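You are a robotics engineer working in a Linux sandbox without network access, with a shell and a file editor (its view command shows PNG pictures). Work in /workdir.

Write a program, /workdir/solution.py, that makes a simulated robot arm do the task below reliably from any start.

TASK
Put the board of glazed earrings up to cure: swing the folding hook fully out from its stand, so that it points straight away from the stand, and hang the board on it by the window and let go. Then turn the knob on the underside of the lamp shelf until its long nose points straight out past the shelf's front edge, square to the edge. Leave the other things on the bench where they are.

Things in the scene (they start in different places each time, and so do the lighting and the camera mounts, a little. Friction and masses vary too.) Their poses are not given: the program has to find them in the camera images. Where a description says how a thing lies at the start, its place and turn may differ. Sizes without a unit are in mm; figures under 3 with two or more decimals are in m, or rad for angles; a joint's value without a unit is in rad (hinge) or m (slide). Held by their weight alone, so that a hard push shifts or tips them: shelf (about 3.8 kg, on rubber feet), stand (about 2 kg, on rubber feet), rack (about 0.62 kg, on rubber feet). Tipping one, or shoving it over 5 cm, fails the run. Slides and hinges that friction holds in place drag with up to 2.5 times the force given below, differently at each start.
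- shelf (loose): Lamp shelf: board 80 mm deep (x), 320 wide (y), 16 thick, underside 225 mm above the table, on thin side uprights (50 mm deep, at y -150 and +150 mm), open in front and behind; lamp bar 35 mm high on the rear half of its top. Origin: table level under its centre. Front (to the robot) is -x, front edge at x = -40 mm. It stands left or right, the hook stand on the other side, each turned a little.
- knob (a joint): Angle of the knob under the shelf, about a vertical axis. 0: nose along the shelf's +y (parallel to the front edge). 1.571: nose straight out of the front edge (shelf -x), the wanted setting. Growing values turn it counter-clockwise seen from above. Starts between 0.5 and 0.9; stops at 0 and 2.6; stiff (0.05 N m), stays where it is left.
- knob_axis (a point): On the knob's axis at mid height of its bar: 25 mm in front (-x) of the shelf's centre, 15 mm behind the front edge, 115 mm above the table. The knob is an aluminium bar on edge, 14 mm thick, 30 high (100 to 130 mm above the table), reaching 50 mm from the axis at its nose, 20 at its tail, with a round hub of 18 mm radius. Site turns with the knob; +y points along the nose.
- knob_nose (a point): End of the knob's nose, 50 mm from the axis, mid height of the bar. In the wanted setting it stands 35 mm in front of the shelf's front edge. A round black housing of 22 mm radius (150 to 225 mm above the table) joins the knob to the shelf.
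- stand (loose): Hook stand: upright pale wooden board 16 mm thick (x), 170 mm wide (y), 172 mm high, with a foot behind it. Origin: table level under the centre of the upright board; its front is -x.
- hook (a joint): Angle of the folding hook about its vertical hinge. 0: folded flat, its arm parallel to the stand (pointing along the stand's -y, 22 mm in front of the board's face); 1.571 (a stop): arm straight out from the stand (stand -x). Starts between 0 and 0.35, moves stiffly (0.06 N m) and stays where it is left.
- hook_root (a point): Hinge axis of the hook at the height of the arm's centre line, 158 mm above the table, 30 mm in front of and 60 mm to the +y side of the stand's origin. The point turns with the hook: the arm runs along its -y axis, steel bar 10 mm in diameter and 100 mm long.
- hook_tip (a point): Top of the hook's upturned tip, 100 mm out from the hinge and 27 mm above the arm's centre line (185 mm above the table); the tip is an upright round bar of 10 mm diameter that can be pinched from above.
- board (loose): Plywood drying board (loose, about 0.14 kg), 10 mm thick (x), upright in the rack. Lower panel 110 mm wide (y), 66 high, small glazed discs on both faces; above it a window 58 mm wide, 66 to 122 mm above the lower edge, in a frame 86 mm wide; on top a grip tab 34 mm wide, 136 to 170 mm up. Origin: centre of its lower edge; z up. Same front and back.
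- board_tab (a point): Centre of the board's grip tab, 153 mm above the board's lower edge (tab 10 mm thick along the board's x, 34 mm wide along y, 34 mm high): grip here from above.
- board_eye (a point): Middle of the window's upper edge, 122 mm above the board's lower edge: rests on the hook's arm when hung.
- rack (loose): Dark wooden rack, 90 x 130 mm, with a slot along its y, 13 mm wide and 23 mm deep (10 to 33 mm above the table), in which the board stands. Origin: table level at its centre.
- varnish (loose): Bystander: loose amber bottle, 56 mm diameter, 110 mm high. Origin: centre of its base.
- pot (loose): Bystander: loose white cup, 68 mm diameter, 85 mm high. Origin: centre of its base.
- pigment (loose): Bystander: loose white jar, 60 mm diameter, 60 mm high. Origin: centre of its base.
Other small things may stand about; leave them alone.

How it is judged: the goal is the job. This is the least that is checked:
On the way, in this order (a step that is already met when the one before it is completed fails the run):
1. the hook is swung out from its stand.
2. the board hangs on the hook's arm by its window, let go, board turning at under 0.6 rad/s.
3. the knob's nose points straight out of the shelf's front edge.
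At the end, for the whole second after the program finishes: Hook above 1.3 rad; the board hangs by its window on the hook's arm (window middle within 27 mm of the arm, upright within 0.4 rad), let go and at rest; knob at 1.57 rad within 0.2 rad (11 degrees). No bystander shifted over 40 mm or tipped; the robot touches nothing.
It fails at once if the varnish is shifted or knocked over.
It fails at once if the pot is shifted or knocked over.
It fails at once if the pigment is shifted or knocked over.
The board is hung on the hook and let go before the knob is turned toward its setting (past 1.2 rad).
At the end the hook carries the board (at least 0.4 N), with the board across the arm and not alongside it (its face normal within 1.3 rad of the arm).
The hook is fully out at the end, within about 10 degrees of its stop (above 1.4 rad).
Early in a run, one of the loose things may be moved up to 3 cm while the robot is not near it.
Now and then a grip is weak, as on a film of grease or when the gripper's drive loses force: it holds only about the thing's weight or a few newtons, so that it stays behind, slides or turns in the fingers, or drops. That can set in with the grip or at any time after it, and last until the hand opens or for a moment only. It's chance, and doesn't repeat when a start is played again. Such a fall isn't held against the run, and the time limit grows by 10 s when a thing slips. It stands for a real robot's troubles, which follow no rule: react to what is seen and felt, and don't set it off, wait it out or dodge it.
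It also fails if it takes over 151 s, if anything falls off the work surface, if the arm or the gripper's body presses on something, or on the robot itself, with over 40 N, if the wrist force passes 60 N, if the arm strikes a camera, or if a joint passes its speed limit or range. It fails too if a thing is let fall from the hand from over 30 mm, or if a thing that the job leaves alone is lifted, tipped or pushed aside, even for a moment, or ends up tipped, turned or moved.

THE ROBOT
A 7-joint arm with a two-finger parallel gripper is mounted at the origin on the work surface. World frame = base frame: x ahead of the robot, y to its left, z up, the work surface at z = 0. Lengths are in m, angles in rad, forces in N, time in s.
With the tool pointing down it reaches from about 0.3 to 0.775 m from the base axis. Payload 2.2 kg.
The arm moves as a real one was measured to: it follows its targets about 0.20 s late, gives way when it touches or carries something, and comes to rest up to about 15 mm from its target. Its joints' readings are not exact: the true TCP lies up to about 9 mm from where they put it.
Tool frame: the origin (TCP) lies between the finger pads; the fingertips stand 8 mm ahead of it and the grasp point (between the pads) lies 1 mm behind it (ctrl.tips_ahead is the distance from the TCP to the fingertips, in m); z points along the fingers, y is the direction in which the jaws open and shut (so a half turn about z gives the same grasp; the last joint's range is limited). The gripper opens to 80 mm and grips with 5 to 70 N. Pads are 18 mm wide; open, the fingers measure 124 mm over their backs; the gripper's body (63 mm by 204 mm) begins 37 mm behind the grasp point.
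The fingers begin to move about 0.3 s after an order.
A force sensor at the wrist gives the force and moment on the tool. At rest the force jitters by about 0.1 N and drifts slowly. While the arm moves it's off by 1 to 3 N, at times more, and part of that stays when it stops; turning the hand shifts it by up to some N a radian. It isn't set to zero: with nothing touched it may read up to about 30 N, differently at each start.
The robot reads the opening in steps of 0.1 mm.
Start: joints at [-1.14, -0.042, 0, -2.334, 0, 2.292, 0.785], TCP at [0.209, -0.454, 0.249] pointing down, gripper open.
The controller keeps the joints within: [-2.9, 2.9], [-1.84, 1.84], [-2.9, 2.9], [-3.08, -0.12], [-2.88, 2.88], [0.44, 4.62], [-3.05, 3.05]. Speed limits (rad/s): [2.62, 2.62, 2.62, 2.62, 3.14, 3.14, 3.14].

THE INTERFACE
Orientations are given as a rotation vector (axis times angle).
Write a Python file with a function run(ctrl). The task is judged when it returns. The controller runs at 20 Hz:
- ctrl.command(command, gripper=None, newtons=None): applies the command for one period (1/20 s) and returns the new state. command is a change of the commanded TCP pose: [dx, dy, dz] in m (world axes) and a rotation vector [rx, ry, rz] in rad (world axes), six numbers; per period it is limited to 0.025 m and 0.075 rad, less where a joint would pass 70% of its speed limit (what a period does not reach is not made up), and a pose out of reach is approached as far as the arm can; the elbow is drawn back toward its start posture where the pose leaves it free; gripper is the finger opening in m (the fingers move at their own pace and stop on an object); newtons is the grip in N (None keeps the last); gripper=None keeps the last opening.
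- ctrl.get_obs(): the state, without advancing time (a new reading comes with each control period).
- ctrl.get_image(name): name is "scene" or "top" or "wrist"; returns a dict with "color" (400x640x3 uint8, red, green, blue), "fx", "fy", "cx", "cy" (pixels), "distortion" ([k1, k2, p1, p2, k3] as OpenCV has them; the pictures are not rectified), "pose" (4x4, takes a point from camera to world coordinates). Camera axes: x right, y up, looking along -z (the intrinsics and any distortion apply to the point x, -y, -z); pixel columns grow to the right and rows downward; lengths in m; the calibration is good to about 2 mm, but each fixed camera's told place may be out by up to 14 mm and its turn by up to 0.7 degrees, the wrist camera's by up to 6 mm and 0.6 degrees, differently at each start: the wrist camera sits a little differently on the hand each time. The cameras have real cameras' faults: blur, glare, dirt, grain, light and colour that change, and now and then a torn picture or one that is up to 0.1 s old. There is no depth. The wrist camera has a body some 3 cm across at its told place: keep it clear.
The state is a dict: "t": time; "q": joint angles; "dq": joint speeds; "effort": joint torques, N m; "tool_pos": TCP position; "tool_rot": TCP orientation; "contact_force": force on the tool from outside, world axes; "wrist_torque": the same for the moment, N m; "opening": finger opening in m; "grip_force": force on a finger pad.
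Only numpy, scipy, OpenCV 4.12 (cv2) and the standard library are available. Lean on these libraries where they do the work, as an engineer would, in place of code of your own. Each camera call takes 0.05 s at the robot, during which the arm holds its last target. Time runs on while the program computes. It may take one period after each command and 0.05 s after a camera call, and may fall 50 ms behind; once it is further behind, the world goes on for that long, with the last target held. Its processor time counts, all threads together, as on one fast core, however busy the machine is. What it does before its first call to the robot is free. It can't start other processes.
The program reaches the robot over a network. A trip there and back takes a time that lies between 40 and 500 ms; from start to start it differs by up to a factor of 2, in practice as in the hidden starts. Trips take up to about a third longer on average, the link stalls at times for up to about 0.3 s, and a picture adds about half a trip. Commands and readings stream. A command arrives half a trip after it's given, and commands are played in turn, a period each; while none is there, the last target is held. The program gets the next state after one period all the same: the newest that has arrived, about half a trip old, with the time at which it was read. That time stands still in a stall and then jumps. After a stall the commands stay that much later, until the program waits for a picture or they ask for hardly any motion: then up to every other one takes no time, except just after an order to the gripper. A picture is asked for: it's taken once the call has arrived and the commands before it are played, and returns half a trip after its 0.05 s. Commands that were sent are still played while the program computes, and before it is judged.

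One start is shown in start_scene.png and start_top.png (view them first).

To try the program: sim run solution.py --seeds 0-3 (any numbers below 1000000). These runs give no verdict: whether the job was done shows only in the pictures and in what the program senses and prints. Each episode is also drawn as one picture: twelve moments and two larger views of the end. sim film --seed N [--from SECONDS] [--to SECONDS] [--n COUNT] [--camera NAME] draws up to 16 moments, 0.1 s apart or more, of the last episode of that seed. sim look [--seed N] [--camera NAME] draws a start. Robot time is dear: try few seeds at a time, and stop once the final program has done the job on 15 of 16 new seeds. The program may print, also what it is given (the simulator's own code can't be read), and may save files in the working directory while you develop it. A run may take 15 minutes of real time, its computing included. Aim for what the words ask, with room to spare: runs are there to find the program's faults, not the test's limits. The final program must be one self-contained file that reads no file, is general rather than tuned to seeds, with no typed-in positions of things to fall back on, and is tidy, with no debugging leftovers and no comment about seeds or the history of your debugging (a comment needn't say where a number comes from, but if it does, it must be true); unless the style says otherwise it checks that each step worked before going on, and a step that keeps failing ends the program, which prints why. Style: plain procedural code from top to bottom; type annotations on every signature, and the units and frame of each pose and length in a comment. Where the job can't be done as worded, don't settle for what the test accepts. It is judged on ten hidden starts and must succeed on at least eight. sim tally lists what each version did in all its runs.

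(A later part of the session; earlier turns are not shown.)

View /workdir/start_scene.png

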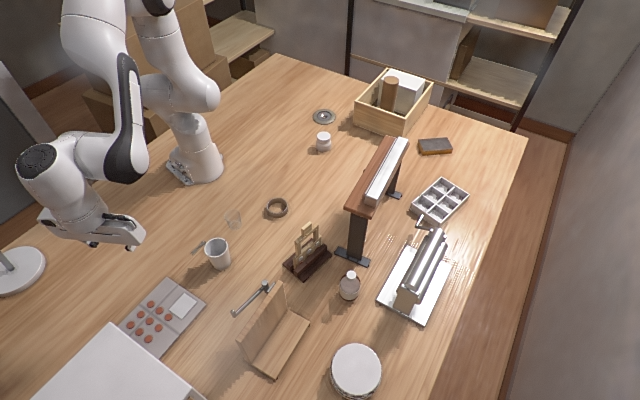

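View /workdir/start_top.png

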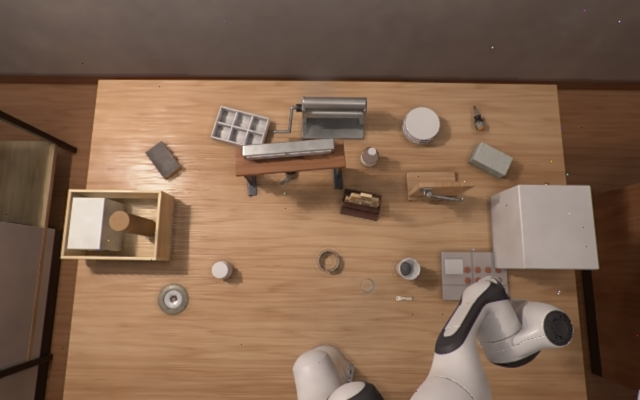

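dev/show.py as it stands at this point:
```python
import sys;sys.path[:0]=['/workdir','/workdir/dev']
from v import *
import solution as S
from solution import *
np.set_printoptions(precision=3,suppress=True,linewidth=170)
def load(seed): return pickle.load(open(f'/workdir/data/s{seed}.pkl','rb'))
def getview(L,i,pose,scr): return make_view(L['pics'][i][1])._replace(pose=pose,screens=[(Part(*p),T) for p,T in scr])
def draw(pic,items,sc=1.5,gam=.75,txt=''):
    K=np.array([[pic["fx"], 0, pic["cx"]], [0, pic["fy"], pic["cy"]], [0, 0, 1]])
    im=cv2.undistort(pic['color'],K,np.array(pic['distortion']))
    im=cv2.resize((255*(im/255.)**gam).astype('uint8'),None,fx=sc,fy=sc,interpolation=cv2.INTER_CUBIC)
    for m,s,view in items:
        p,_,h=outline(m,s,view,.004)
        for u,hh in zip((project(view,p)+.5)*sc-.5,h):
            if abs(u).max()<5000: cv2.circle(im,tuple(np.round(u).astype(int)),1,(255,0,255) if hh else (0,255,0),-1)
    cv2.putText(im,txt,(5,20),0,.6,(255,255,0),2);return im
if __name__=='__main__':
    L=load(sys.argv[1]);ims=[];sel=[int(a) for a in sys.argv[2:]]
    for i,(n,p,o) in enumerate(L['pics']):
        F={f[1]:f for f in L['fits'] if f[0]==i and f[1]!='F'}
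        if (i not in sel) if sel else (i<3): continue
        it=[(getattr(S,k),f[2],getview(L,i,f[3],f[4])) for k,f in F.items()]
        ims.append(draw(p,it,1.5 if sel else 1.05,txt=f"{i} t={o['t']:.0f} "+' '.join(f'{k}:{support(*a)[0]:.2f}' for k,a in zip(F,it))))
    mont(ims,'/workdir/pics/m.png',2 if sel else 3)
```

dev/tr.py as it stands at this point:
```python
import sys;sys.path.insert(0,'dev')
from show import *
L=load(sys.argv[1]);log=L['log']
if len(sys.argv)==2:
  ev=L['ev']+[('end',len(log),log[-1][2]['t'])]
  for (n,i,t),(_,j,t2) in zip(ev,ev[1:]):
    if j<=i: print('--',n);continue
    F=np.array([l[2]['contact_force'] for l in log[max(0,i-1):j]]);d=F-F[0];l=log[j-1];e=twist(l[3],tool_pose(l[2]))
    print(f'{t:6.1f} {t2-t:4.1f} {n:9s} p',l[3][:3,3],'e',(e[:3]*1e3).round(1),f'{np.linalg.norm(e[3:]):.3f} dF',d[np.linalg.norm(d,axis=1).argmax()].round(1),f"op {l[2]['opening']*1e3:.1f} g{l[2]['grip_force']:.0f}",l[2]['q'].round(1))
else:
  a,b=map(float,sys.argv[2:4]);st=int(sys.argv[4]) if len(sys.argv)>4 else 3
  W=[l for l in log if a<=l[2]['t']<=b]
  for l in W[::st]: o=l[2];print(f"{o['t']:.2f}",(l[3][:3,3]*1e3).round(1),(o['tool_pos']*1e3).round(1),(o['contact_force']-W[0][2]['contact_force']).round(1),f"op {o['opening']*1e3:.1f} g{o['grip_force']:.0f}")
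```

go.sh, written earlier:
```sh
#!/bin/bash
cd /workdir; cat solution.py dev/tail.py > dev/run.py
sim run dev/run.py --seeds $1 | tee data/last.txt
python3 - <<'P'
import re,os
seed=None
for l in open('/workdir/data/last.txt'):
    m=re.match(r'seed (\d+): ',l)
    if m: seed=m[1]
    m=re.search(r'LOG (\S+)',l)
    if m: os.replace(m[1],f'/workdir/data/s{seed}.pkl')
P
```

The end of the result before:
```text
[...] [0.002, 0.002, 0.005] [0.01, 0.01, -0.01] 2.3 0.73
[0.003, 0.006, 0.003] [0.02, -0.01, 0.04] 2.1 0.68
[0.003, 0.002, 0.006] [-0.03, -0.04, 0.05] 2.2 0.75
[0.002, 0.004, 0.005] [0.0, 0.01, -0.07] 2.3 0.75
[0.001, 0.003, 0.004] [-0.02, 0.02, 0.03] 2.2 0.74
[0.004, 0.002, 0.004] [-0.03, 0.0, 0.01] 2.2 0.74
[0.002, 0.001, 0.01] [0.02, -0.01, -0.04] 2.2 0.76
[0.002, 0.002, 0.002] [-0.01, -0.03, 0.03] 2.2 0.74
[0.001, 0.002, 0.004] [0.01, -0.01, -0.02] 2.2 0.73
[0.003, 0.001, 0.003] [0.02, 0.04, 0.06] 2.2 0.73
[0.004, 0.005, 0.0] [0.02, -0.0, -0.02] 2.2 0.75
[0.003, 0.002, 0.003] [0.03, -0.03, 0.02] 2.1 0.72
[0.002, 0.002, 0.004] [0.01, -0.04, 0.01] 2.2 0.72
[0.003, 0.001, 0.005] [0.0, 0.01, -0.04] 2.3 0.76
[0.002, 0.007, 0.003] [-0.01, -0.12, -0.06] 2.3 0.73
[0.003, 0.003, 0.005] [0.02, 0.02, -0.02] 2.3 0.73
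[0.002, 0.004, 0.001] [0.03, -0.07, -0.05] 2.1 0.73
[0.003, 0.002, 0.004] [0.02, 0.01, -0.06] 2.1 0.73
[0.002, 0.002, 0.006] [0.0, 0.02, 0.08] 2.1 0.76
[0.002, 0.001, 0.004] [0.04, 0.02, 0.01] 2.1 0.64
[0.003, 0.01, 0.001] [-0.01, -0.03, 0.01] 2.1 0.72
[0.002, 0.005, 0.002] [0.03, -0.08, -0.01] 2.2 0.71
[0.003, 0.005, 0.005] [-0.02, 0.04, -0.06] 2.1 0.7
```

```bash
cd /workdir; dev/go.sh 15,6,7,8
```

```text
seed 15: ran (95.89 s, 8.36 s of it while the program computed)
  peaks (forces smoothed over 0.04 s; joint_speed as a share of its limit): {'wrist_N': 6.53, 'joint_speed': 0.7}
  printed:
      [8.7] STAND [ 0.549  0.284  0.002  0.     0.    -0.074  0.183] [0.614 0.701]
    [8.7] pull_hook
      [12.9] STAND [ 0.552  0.283  0.005  0.     0.    -0.067  0.187] [0.64 0.69]
    [20.0] sweep_hook
      [32.0] STAND [ 0.549  0.286  0.002  0.     0.    -0.065  1.573] [0.636 0.692]
      [36.4] SHELF [ 0.635 -0.124  0.     0.     0.     0.187  0.625] [0.68  0.602]
    [36.4] hang_board
    [36.4] pick_board
      [39.5] RACKED_BOARD [ 0.477 -0.103  0.012  0.     0.     0.001 -0.013] [0.604 0.   ]
    in rack [ 0.    -0.002  0.002 -0.017 -0.007  0.002  0.   ] 0.5531144370891952
    [50.4] thread_board
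    in hand [-0.004 -0.001  0.001 -0.005  0.02  -0.003  0.   ] 0.523114704635908 [-0.073  0.004  0.023  0.019  0.605 -0.007  0.   ] 0.5513895938270971
      [68.7] STAND [ 0.549  0.286  0.001  0.     0.    -0.066  1.568] [0.643 0.639]
    hung [-0.004 -0.002  0.001 -0.037  0.005  0.004  0.   ] 0.566271758497807
    [68.7] reach_under_shelf
    [79.6] turn_knob
      [80.2] SHELF [ 0.63  -0.118  0.004  0.     0.     0.21   0.589] [0.667 0.482]
      [93.6] SHELF [ 0.632 -0.118  0.001  0.     0.     0.208  1.537] [0.601 0.546]
    Done: hook at 1.57 rad, board hung, knob at 1.54 rad.
    LOG /workdir/data/r_25284577817.pkl
seed 6: ran (111.64 s, 8.72 s of it while the program computed)
  peaks (forces smoothed over 0.04 s; joint_speed as a share of its limit): {'wrist_N': 8.08, 'joint_speed': 0.71}
  printed:
      [9.6] STAND [ 0.622  0.32   0.001  0.     0.    -0.07   0.298] [0.561 0.66 ]
    [9.6] pull_hook
      [15.9] STAND [ 0.623  0.315  0.003  0.     0.    -0.094  0.276] [0.576 0.703]
    [23.7] sweep_hook
      [38.4] STAND [ 0.623  0.317  0.     0.     0.    -0.083  1.567] [0.598 0.739]
      [43.4] SHELF [ 0.525 -0.229 -0.001  0.     0.     0.171  0.614] [0.59  0.575]
    [43.4] hang_board
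    [43.4] pick_board
      [48.0] RACKED_BOARD [ 0.542  0.063  0.015  0.     0.    -0.468 -0.01 ] [0.59 0.  ]
    in rack [ 0.001  0.001  0.001  0.011 -0.002  0.002  0.   ] 0.5931810482527858
    [61.5] thread_board
      [65.4] STAND [ 0.628  0.312  0.003  0.     0.    -0.088  1.572] [0.571 0.737]
    in hand [ 0.003 -0.006 -0.    -0.012 -0.025 -0.003  0.   ] 0.5634377877923507 [ 0.    -0.008 -0.025 -0.033  0.003  0.001  0.   ] 0.46573284694126676
      [83.0] STAND [ 0.621  0.32   0.001  0.     0.    -0.077  1.568] [0.597 0.633]
    hung [0.002 0.003 0.002 0.047 0.003 0.003 0.   ] 0.49677889112015844
    [83.0] reach_under_shelf
    [93.8] turn_knob
      [94.7] SHELF [ 0.528 -0.219  0.006  0.     0.     0.196  0.578] [0.606 0.494]
      [109.3] SHELF [ 0.529 -0.219  0.006  0.     0.     0.191  1.581] [0.574 0.571]
    Done: hook at 1.57 rad, board hung, knob at 1.58 rad.
    LOG /workdir/data/r_25303324094.pkl
seed 7: ran (94.81 s, 8.88 s of it while the program computed)
  peaks (forces smoothed over 0.04 s; joint_speed as a share of its limit): {'wrist_N': 5.04, 'joint_speed': 0.53}
  printed:
      [7.0] STAND [ 0.598 -0.318  0.     0.     0.     0.11   0.216] [0.66  0.733]
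    [7.0] pull_hook
      [10.3] STAND [ 0.586 -0.324  0.004  0.     0.     0.123  0.22 ] [0.613 0.739]
    [18.6] sweep_hook
      [31.5] STAND [ 0.583 -0.325  0.     0.     0.     0.112  1.567] [0.648 0.729]
      [36.2] SHELF [ 0.644  0.164  0.002  0.     0.    -0.361  0.847] [0.664 0.6  ]
    [36.2] hang_board
    [36.2] pick_board
      [40.0] RACKED_BOARD [ 0.539 -0.115  0.014  0.     0.    -0.294 -0.004] [0.633 0.   ]
    in rack [ 0.     0.     0.001  0.002 -0.004 -0.001  0.   ] 0.602221019232451
    [50.3] thread_board
      [53.5] STAND [ 0.588 -0.329  0.002  0.     0.     0.117  1.574] [0.643 0.722]
    in hand [ 0.004 -0.005  0.    -0.011 -0.014 -0.008  0.   ] 0.653075925765499 [ 0.004 -0.006  0.002 -0.019 -0.017 -0.008  0.   ] 0.6598487457671722
      [70.7] STAND [ 0.584 -0.325  0.     0.     0.     0.111  1.566] [0.648 0.641]
    hung [0.006 0.003 0.003 0.046 0.001 0.002 0.   ] 0.554406142816311
    [70.7] reach_under_shelf
    [79.3] turn_knob
      [79.9] SHELF [ 0.645  0.165  0.005  0.     0.    -0.345  0.824] [0.628 0.563]
      [92.5] SHELF [ 0.645  0.165  0.005  0.     0.    -0.344  1.547] [0.629 0.578]
    Done: hook at 1.57 rad, board hung, knob at 1.55 rad.
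    LOG /workdir/data/r_25284029746.pkl
seed 8: ran (93.77 s, 8.98 s of it while the program computed)
  peaks (forces smoothed over 0.04 s; joint_speed as a share of its limit): {'wrist_N': 5.7, 'joint_speed': 0.65}
  printed:
      [8.8] STAND [ 0.671  0.258 -0.     0.     0.    -0.064  0.205] [0.645 0.702]
    [8.8] pull_hook
      [13.1] STAND [ 0.673  0.255  0.006  0.     0.    -0.064  0.2  ] [0.574 0.699]
    [20.3] sweep_hook
      [32.3] STAND [ 0.671  0.257  0.003  0.     0.    -0.057  1.568] [0.611 0.721]
      [36.9] SHELF [ 0.661 -0.237  0.     0.     0.    -0.187  0.769] [0.66  0.532]
    [36.9] hang_board
    [36.9] pick_board
      [40.6] RACKED_BOARD [ 0.474 -0.071  0.013  0.     0.    -0.35  -0.017] [0.627 0.   ]
    in rack [ 0.     0.001  0.001  0.009 -0.004 -0.     0.   ] 0.5978694744964144
    [51.2] thread_board
      [55.0] STAND [ 0.676  0.249  0.002  0.     0.    -0.067  1.573] [0.586 0.731]
    in hand [ 0.001 -0.007  0.    -0.016 -0.011 -0.012  0.   ] 0.6334945972149189 [ 0.001 -0.007  0.001 -0.019 -0.013 -0.013  0.   ] 0.6426496936428931
      [69.2] STAND [ 0.67   0.258  0.001  0.     0.    -0.058  1.568] [0.584 0.635]
    hung [ 0.002  0.005 -0.     0.077  0.007  0.005  0.   ] 0.5760919480096727
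    [69.2] reach_under_shelf
    [77.7] turn_knob
      [78.3] SHELF [ 0.661 -0.235  0.008  0.     0.    -0.177  0.739] [0.637 0.443]
      [91.4] SHELF [ 0.663 -0.235  0.007  0.     0.    -0.168  1.657] [0.622 0.504]
    Done: hook at 1.57 rad, board hung, knob at 1.66 rad.
    LOG /workdir/data/r_25281873662.pkl
seed 6 drawn, picture: /workdir/pics/film_42_6.png
seed 7 drawn, picture: /workdir/pics/film_42_7.png
seed 8 drawn, picture: /workdir/pics/film_42_8.png
seed 15 drawn, picture: /workdir/pics/film_42_15.png
4 run
```

```bash
cd /workdir; python3 dev/show.py 15 8 9; python3 dev/tr.py 7
```

View /workdir/pics/film_42_15.png

View /workdir/pics/m.png

```text
   1.5  4.2 move      p [ 0.429 -0.305  0.3  ] e [-56.8 -42.    3.6] 0.412 dF [-1.5 -1.6  3.3] op 80.5 g0 [-0.8 -0.2  0.  -2.4  0.4  2.5 -0.1]
   5.7  1.3 settle    p [ 0.429 -0.305  0.3  ] e [-5.   3.7 -1.7] 0.025 dF [-1.1  1.7  3. ] op 80.5 g0 [-0.7 -0.2 -0.  -2.4  0.6  2.5 -0.5]
   7.0  0.7 pull_hook p [ 0.429 -0.305  0.3  ] e [-4.6  4.  -1.6] 0.023 dF [ 0.2  0.2 -0.2] op 80.5 g0 [-0.6 -0.2 -0.  -2.4  0.6  2.5 -0.5]
   7.7  1.0 move      p [ 0.551 -0.361  0.22 ] e [-82.9  42.5  54.8] 0.344 dF [-0.5 -1.7  1. ] op 39.8 g0 [-0.6  0.  -0.  -2.3  0.3  2.5 -0.1]
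   8.8  1.5 settle    p [ 0.551 -0.361  0.22 ] e [-0.6  4.2 -2.4] 0.027 dF [ 4.1  1.2 -3.3] op 34.0 g0 [-0.5  0.4 -0.  -1.8  0.   2.2  0.3]
  10.3  1.6 move      p [ 0.539 -0.368  0.18 ] e [ 5.2  3.8 29.6] 0.019 dF [-0.3 -0.9 -0.8] op 34.0 g0 [-0.6  0.4 -0.  -1.8  0.   2.2  0.3]
  11.9  3.5 settle    p [ 0.539 -0.368  0.18 ] e [ 1.3 -0.9 -1.7] 0.000 dF [ 0.6 -1.2 -0.5] op 34.0 g0 [-0.6  0.5 -0.  -1.8  0.   2.3  0.3]
  15.4  1.2 set_jaws  p [ 0.539 -0.368  0.18 ] e [ 1.3 -0.8 -1.8] 0.001 dF [-0.   1.2  0.5] op 9.4 g12 [-0.6  0.5 -0.  -1.8  0.   2.3  0.3]
  16.6  2.0 move      p [ 0.494 -0.352  0.18 ] e [ 4.7 -3.8 -2.1] 0.007 dF [ 2.5 -1.2  1.3] op 9.4 g12 [-0.6  0.4 -0.  -2.   0.   2.3  0.3]
-- sweep_hook
  18.6  1.0 set_jaws  p [ 0.494 -0.352  0.18 ] e [ 2.9 -2.1 -3.8] 0.002 dF [-1.3  1.4 -0.3] op 33.3 g0 [-0.6  0.4 -0.  -2.   0.   2.3  0.3]
  19.6  1.3 move      p [ 0.506 -0.342  0.204] e [-1.9 -5.7 -5.8] 0.412 dF [1.5 0.4 1.4] op 34.0 g0 [-0.7  0.3  0.  -2.  -0.   2.3 -0.2]
  21.0  0.8 settle    p [ 0.506 -0.342  0.204] e [ 1.5 -0.2 -5.4] 0.032 dF [ 0.3 -1.2 -0.1] op 34.0 g0 [-0.7  0.3  0.1 -2.  -0.   2.3 -0.6]
  21.8  0.9 move      p [ 0.506 -0.342  0.167] e [-0.8 -0.9 29.4] 0.027 dF [-0.2 -0.3  0.8] op 34.0 g0 [-0.7  0.3  0.1 -2.  -0.   2.3 -0.6]
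  22.7  2.3 move      p [ 0.464 -0.264  0.167] e [  5.1 -25.5  -1. ] 0.041 dF [-2.1 -2.   0.5] op 34.0 g0 [-0.5  0.2 -0.  -2.2 -0.   2.4  0.1]
  25.0  2.5 settle    p [ 0.464 -0.264  0.167] e [ 1.3 -2.1 -0.4] 0.010 dF [ 3.3 -0.7 -1.4] op 34.0 g1 [-0.5  0.2 -0.  -2.3 -0.   2.5  0.1]
  27.5  0.5 move      p [ 0.464 -0.278  0.167] e [ 0.7 11.9 -0.4] 0.010 dF [ 0.  -0.3  0.1] op 34.0 g1 [-0.5  0.2 -0.  -2.3 -0.   2.5  0.1]
  28.0  1.2 move      p [ 0.464 -0.278  0.245] e [ -0.2   5.6 -36. ] 0.023 dF [-1.8  3.   3. ] op 34.0 g0 [-0.5  0.1 -0.  -2.3 -0.   2.4  0.1]
  29.2  1.0 move      p [ 0.413 -0.315  0.3  ] e [ 45.6  28.1 -38.2] 0.345 dF [ 1.7  2.3 -0.5] op 63.0 g0 [-0.6  0.  -0.  -2.3  0.2  2.4 -0. ]
  30.1  1.4 settle    p [ 0.413 -0.315  0.3  ] e [-1.4  3.8  2.7] 0.023 dF [-1.  -1.1  3.3] op 80.1 g0 [-0.6 -0.2 -0.2 -2.5  0.6  2.5 -0.5]
  31.5  3.1 move      p [0.435 0.234 0.31 ] e [-10.6 -74.8   0.6] 0.093 dF [-0.8 -3.1  1.8] op 80.1 g0 [-0.5 -0.7  1.  -2.7  0.5  2.7  1.2]
  34.6  1.6 settle    p [0.435 0.234 0.31 ] e [-4.4  1.   2.5] 0.034 dF [ 2.4  1.6 -1.8] op 80.1 g0 [-0.6 -0.7  1.2 -2.6  0.2  2.6  1.6]
-- hang_board
  36.2  0.9 pick_board p [0.435 0.234 0.31 ] e [-5.2  1.8  1.2] 0.023 dF [-0.2 -0.1  0.1] op 80.1 g0 [-0.5 -0.6  1.1 -2.6  0.1  2.6  1.7]
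  37.0  1.6 move      p [ 0.398 -0.077  0.3  ] e [13.2 86.   8.5] 0.065 dF [0.1 2.1 3.3] op 80.1 g0 [-0.2 -0.6  0.3 -2.9 -0.   2.8  1.2]
  38.7  1.9 settle    p [ 0.398 -0.077  0.3  ] e [-1.3  6.5  3.5] 0.038 dF [-3.1 -0.2 -2.7] op 80.1 g0 [-0.2 -0.6  0.1 -2.9 -0.1  2.8  1. ]
  40.6  1.8 move      p [ 0.539 -0.115  0.32 ] e [-51.5  15.7   3. ] 0.434 dF [-0.8 -2.   1.7] op 40.0 g0 [ 0.1 -0.2 -0.3 -2.4 -0.   2.3 -0.3]
  42.3  1.0 move      p [ 0.539 -0.115  0.208] e [-5.1  6.6 81. ] 0.025 dF [2.5 0.8 0.4] op 40.0 g0 [ 0.1  0.  -0.3 -2.1  0.   2.2 -0.7]
  43.4  1.9 settle    p [ 0.539 -0.115  0.208] e [-1.8  0.8  0.4] 0.007 dF [ 0.5 -1.7 -3.1] op 40.0 g0 [-0.1  0.2 -0.1 -2.2  0.   2.4 -0.7]
  45.2  1.0 move      p [ 0.539 -0.115  0.163] e [-0.4  1.4 37.6] 0.010 dF [-0.2  1.1  0.5] op 40.0 g0 [-0.1  0.2 -0.1 -2.2  0.   2.4 -0.7]
  46.3  0.9 settle    p [ 0.539 -0.115  0.163] e [ 0.6 -0.1 -0.1] 0.008 dF [-1.3  1.5 -0.7] op 40.0 g0 [-0.1  0.2 -0.1 -2.2  0.   2.5 -0.7]
  47.2  1.3 set_jaws  p [ 0.539 -0.115  0.163] e [ 1.3  0.4 -0.2] 0.014 dF [ 1.5 -0.1 -1.4] op 9.7 g50 [-0.2  0.2 -0.  -2.2  0.   2.5 -0.7]
  48.5  1.8 move      p [ 0.539 -0.115  0.198] e [ 2.3  0.4 -8.5] 0.027 dF [-1.3  0.1 -0.7] op 9.7 g50 [-0.2  0.2 -0.  -2.2  0.   2.4 -0.7]
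-- thread_board
  50.3  1.8 move      p [ 0.384 -0.287  0.349] e [76.7 64.2 -7.3] 0.198 dF [0.2 2.5 3. ] op 9.7 g50 [-0.3 -0.1 -0.1 -2.2  0.   2.  -1.2]
  52.1  1.5 settle    p [ 0.384 -0.287  0.349] e [ 9.  -0.5 -6.2] 0.042 dF [-1.3 -2.6  1.1] op 9.7 g50 [-0.4 -0.2 -0.2 -2.2  0.   2.  -1.5]
  53.5  2.7 move      p [ 0.341 -0.293  0.246] e [-0.8 -0.9 36.6] 0.164 dF [-0.5 -0.2  2. ] op 9.7 g50 [-0.4 -0.4 -0.4 -2.7  0.6  2.5 -2.2]
  56.2  2.8 settle    p [ 0.341 -0.293  0.246] e [-1.3 -0.6 -0.2] 0.012 dF [ 0.1  1.8 -0.1] op 9.7 g50 [-0.4 -0.3 -0.4 -2.7  1.1  2.6 -2.7]
  59.0  5.8 move      p [ 0.508 -0.274  0.193] e [-1.6 -1.4 15.7] 0.022 dF [1.3 1.  0.6] op 9.7 g50 [-0.4  0.2 -0.1 -2.1  0.   2.3 -1.4]
  64.8  0.8 settle    p [ 0.508 -0.274  0.193] e [ 0.1 -0.   1. ] 0.018 dF [-1.7  0.9  5.2] op 9.7 g50 [-0.4  0.3 -0.1 -2.1  0.   2.3 -1.4]
  65.6  1.0 set_jaws  p [ 0.508 -0.274  0.193] e [ 0.4 -0.   1. ] 0.018 dF [0.5 0.5 0.3] op 27.3 g0 [-0.5  0.3 -0.  -2.1  0.   2.3 -1.4]
  66.5  1.0 move      p [ 0.508 -0.274  0.245] e [  6.9  -3.2 -36.8] 0.029 dF [ 0.6  0.8 -0.1] op 27.7 g0 [-0.5  0.3 -0.  -2.1  0.   2.3 -1.4]
  67.5  1.8 move      p [ 0.416 -0.319  0.3  ] e [ 35.   -1.5 -16.4] 0.446 dF [ 0.7 -1.3  1.7] op 80.1 g0 [-0.6 -0.  -0.1 -2.3  0.5  2.4 -0.8]
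  69.3  1.3 settle    p [ 0.416 -0.319  0.3  ] e [ 7.9 -7.6 -2.2] 0.056 dF [-0.6 -2.   0.6] op 80.1 g0 [-0.6 -0.1 -0.1 -2.4  0.6  2.5 -0.5]
  70.7  0.8 reach_under_shelf p [ 0.416 -0.319  0.3  ] e [ 7.9 -7.6 -2.3] 0.055 dF [ 0.1 -0.1 -0.1] op 80.1 g0 [-0.6 -0.1 -0.1 -2.4  0.6  2.5 -0.5]
  71.4  3.3 move      p [0.474 0.159 0.31 ] e [ 4.6 -4.2  4.7] 0.440 dF [ 1.5 -4.  -0.9] op 80.1 g0 [ 0.1 -0.2  0.2 -2.3  0.   2.2 -2. ]
  74.7  3.8 move      p [0.54  0.243 0.212] e [-11.3 -16.9  10.7] 0.146 dF [-1.8  0.3  0.9] op 80.1 g0 [ 0.4  0.2  0.1 -2.2 -1.   2.3 -0.4]
  78.5  0.8 settle    p [0.54  0.243 0.212] e [-0.8 -8.2 -0.1] 0.018 dF [-0.4 -1.4  0.6] op 80.1 g0 [ 0.5  0.3  0.  -2.1 -1.   2.2 -0.2]
-- turn_knob
  79.9  2.0 move      p [0.565 0.225 0.123] e [-15.2  -4.1  41.4] 0.014 dF [ 1.5 -0.9  0.9] op 80.1 g0 [ 0.6  0.4 -0.1 -2.1 -1.   2.3 -0.2]
  81.8  1.8 settle    p [0.565 0.225 0.123] e [ 0.8 -2.2  1.5] 0.027 dF [-0.5  1.9  0.3] op 80.1 g0 [ 0.7  0.5 -0.2 -2.  -1.1  2.4 -0.1]
  83.6  0.9 move      p [0.586 0.201 0.123] e [-14.3  14.5   1. ] 0.024 dF [-0.9 -0.1  0.2] op 80.1 g0 [ 0.8  0.5 -0.3 -2.  -1.1  2.4 -0.1]
  84.5  1.9 move      p [0.552 0.175 0.123] e [19.8 16.1 -8. ] 0.015 dF [ 1.9  0.9 -1.8] op 80.1 g1 [ 0.8  0.5 -0.3 -2.1 -1.1  2.5 -0.1]
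  86.4  2.7 settle    p [0.552 0.175 0.123] e [-0.2  1.4 -0.2] 0.003 dF [ 0.9  2.1 -2.3] op 80.1 g1 [ 0.8  0.4 -0.4 -2.2 -1.1  2.5 -0.1]
  89.1  0.9 move      p [0.544 0.208 0.123] e [  9.3 -30.    1.3] 0.007 dF [-2.1 -1.9  2.6] op 80.1 g0 [ 0.8  0.4 -0.4 -2.2 -1.1  2.5 -0.1]
  90.0  1.9 move      p [0.54  0.243 0.212] e [-2.8 -8.   2.9] 0.038 dF [ 1.4 -1.2  0. ] op 80.1 g0 [ 0.8  0.3 -0.3 -2.1 -1.   2.3 -0.2]
```

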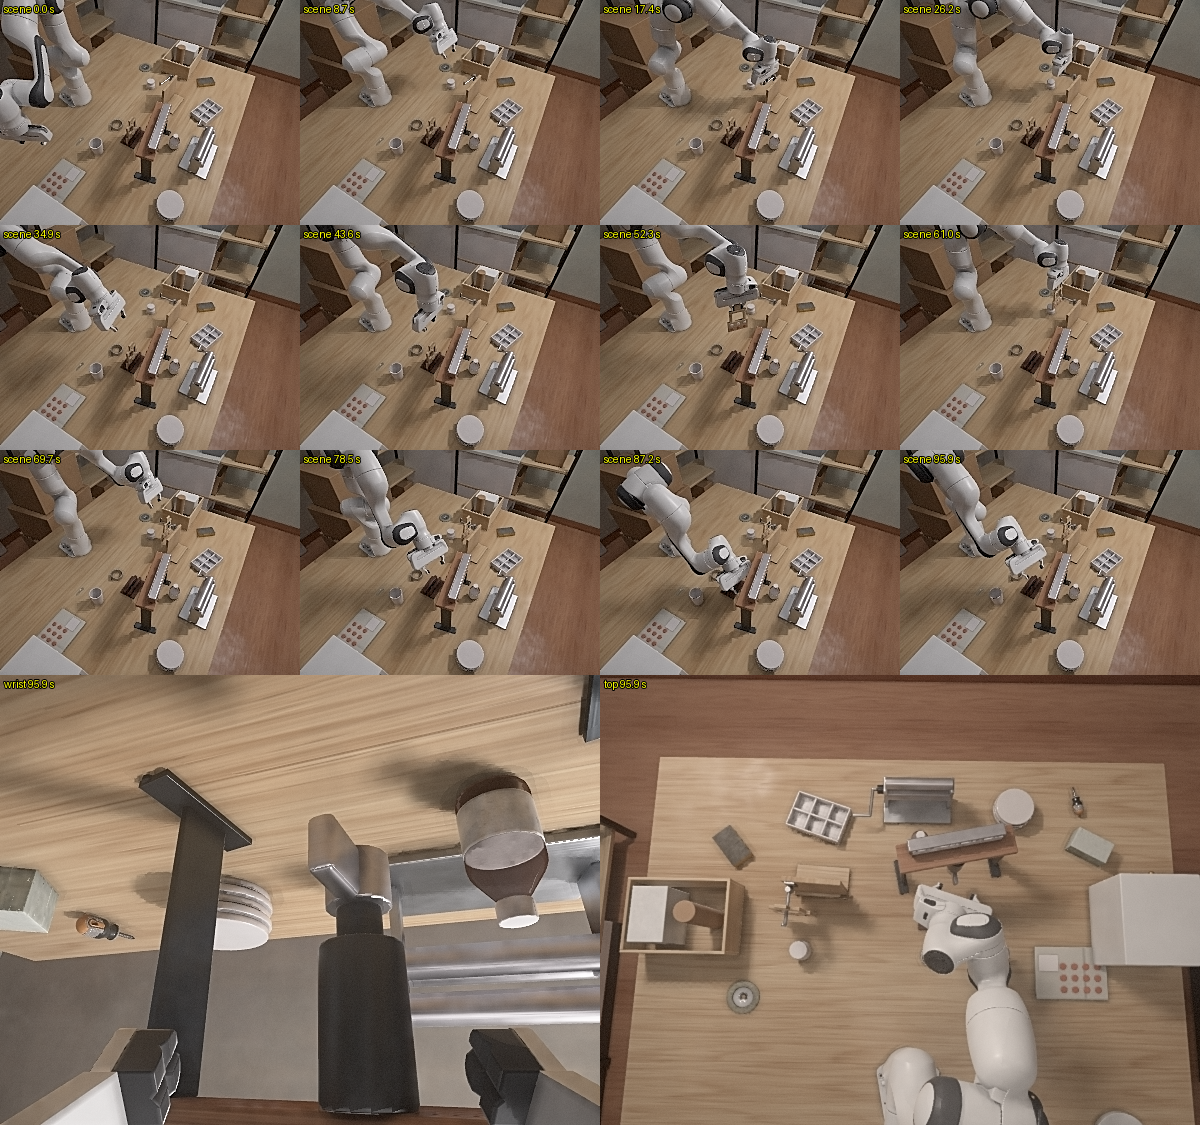

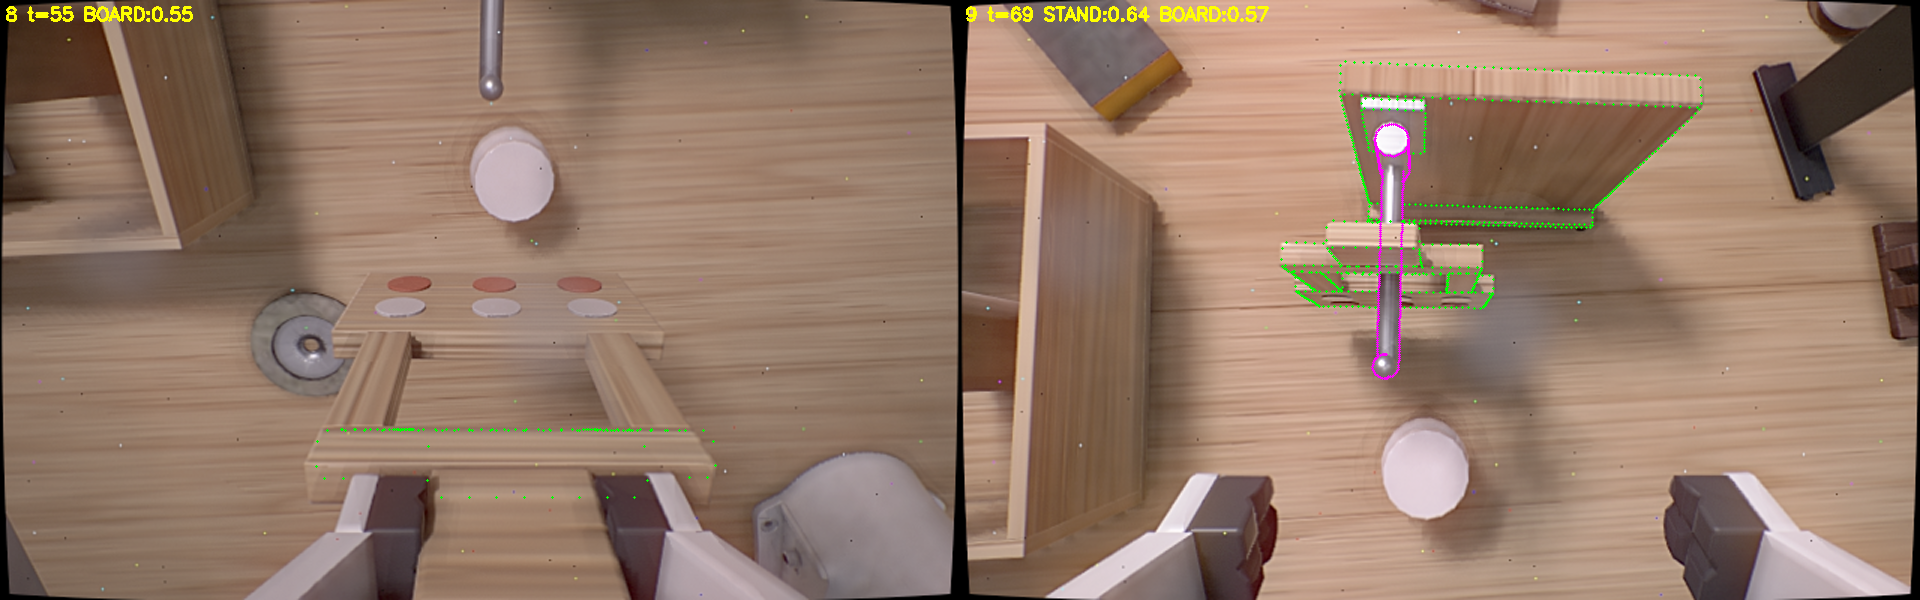

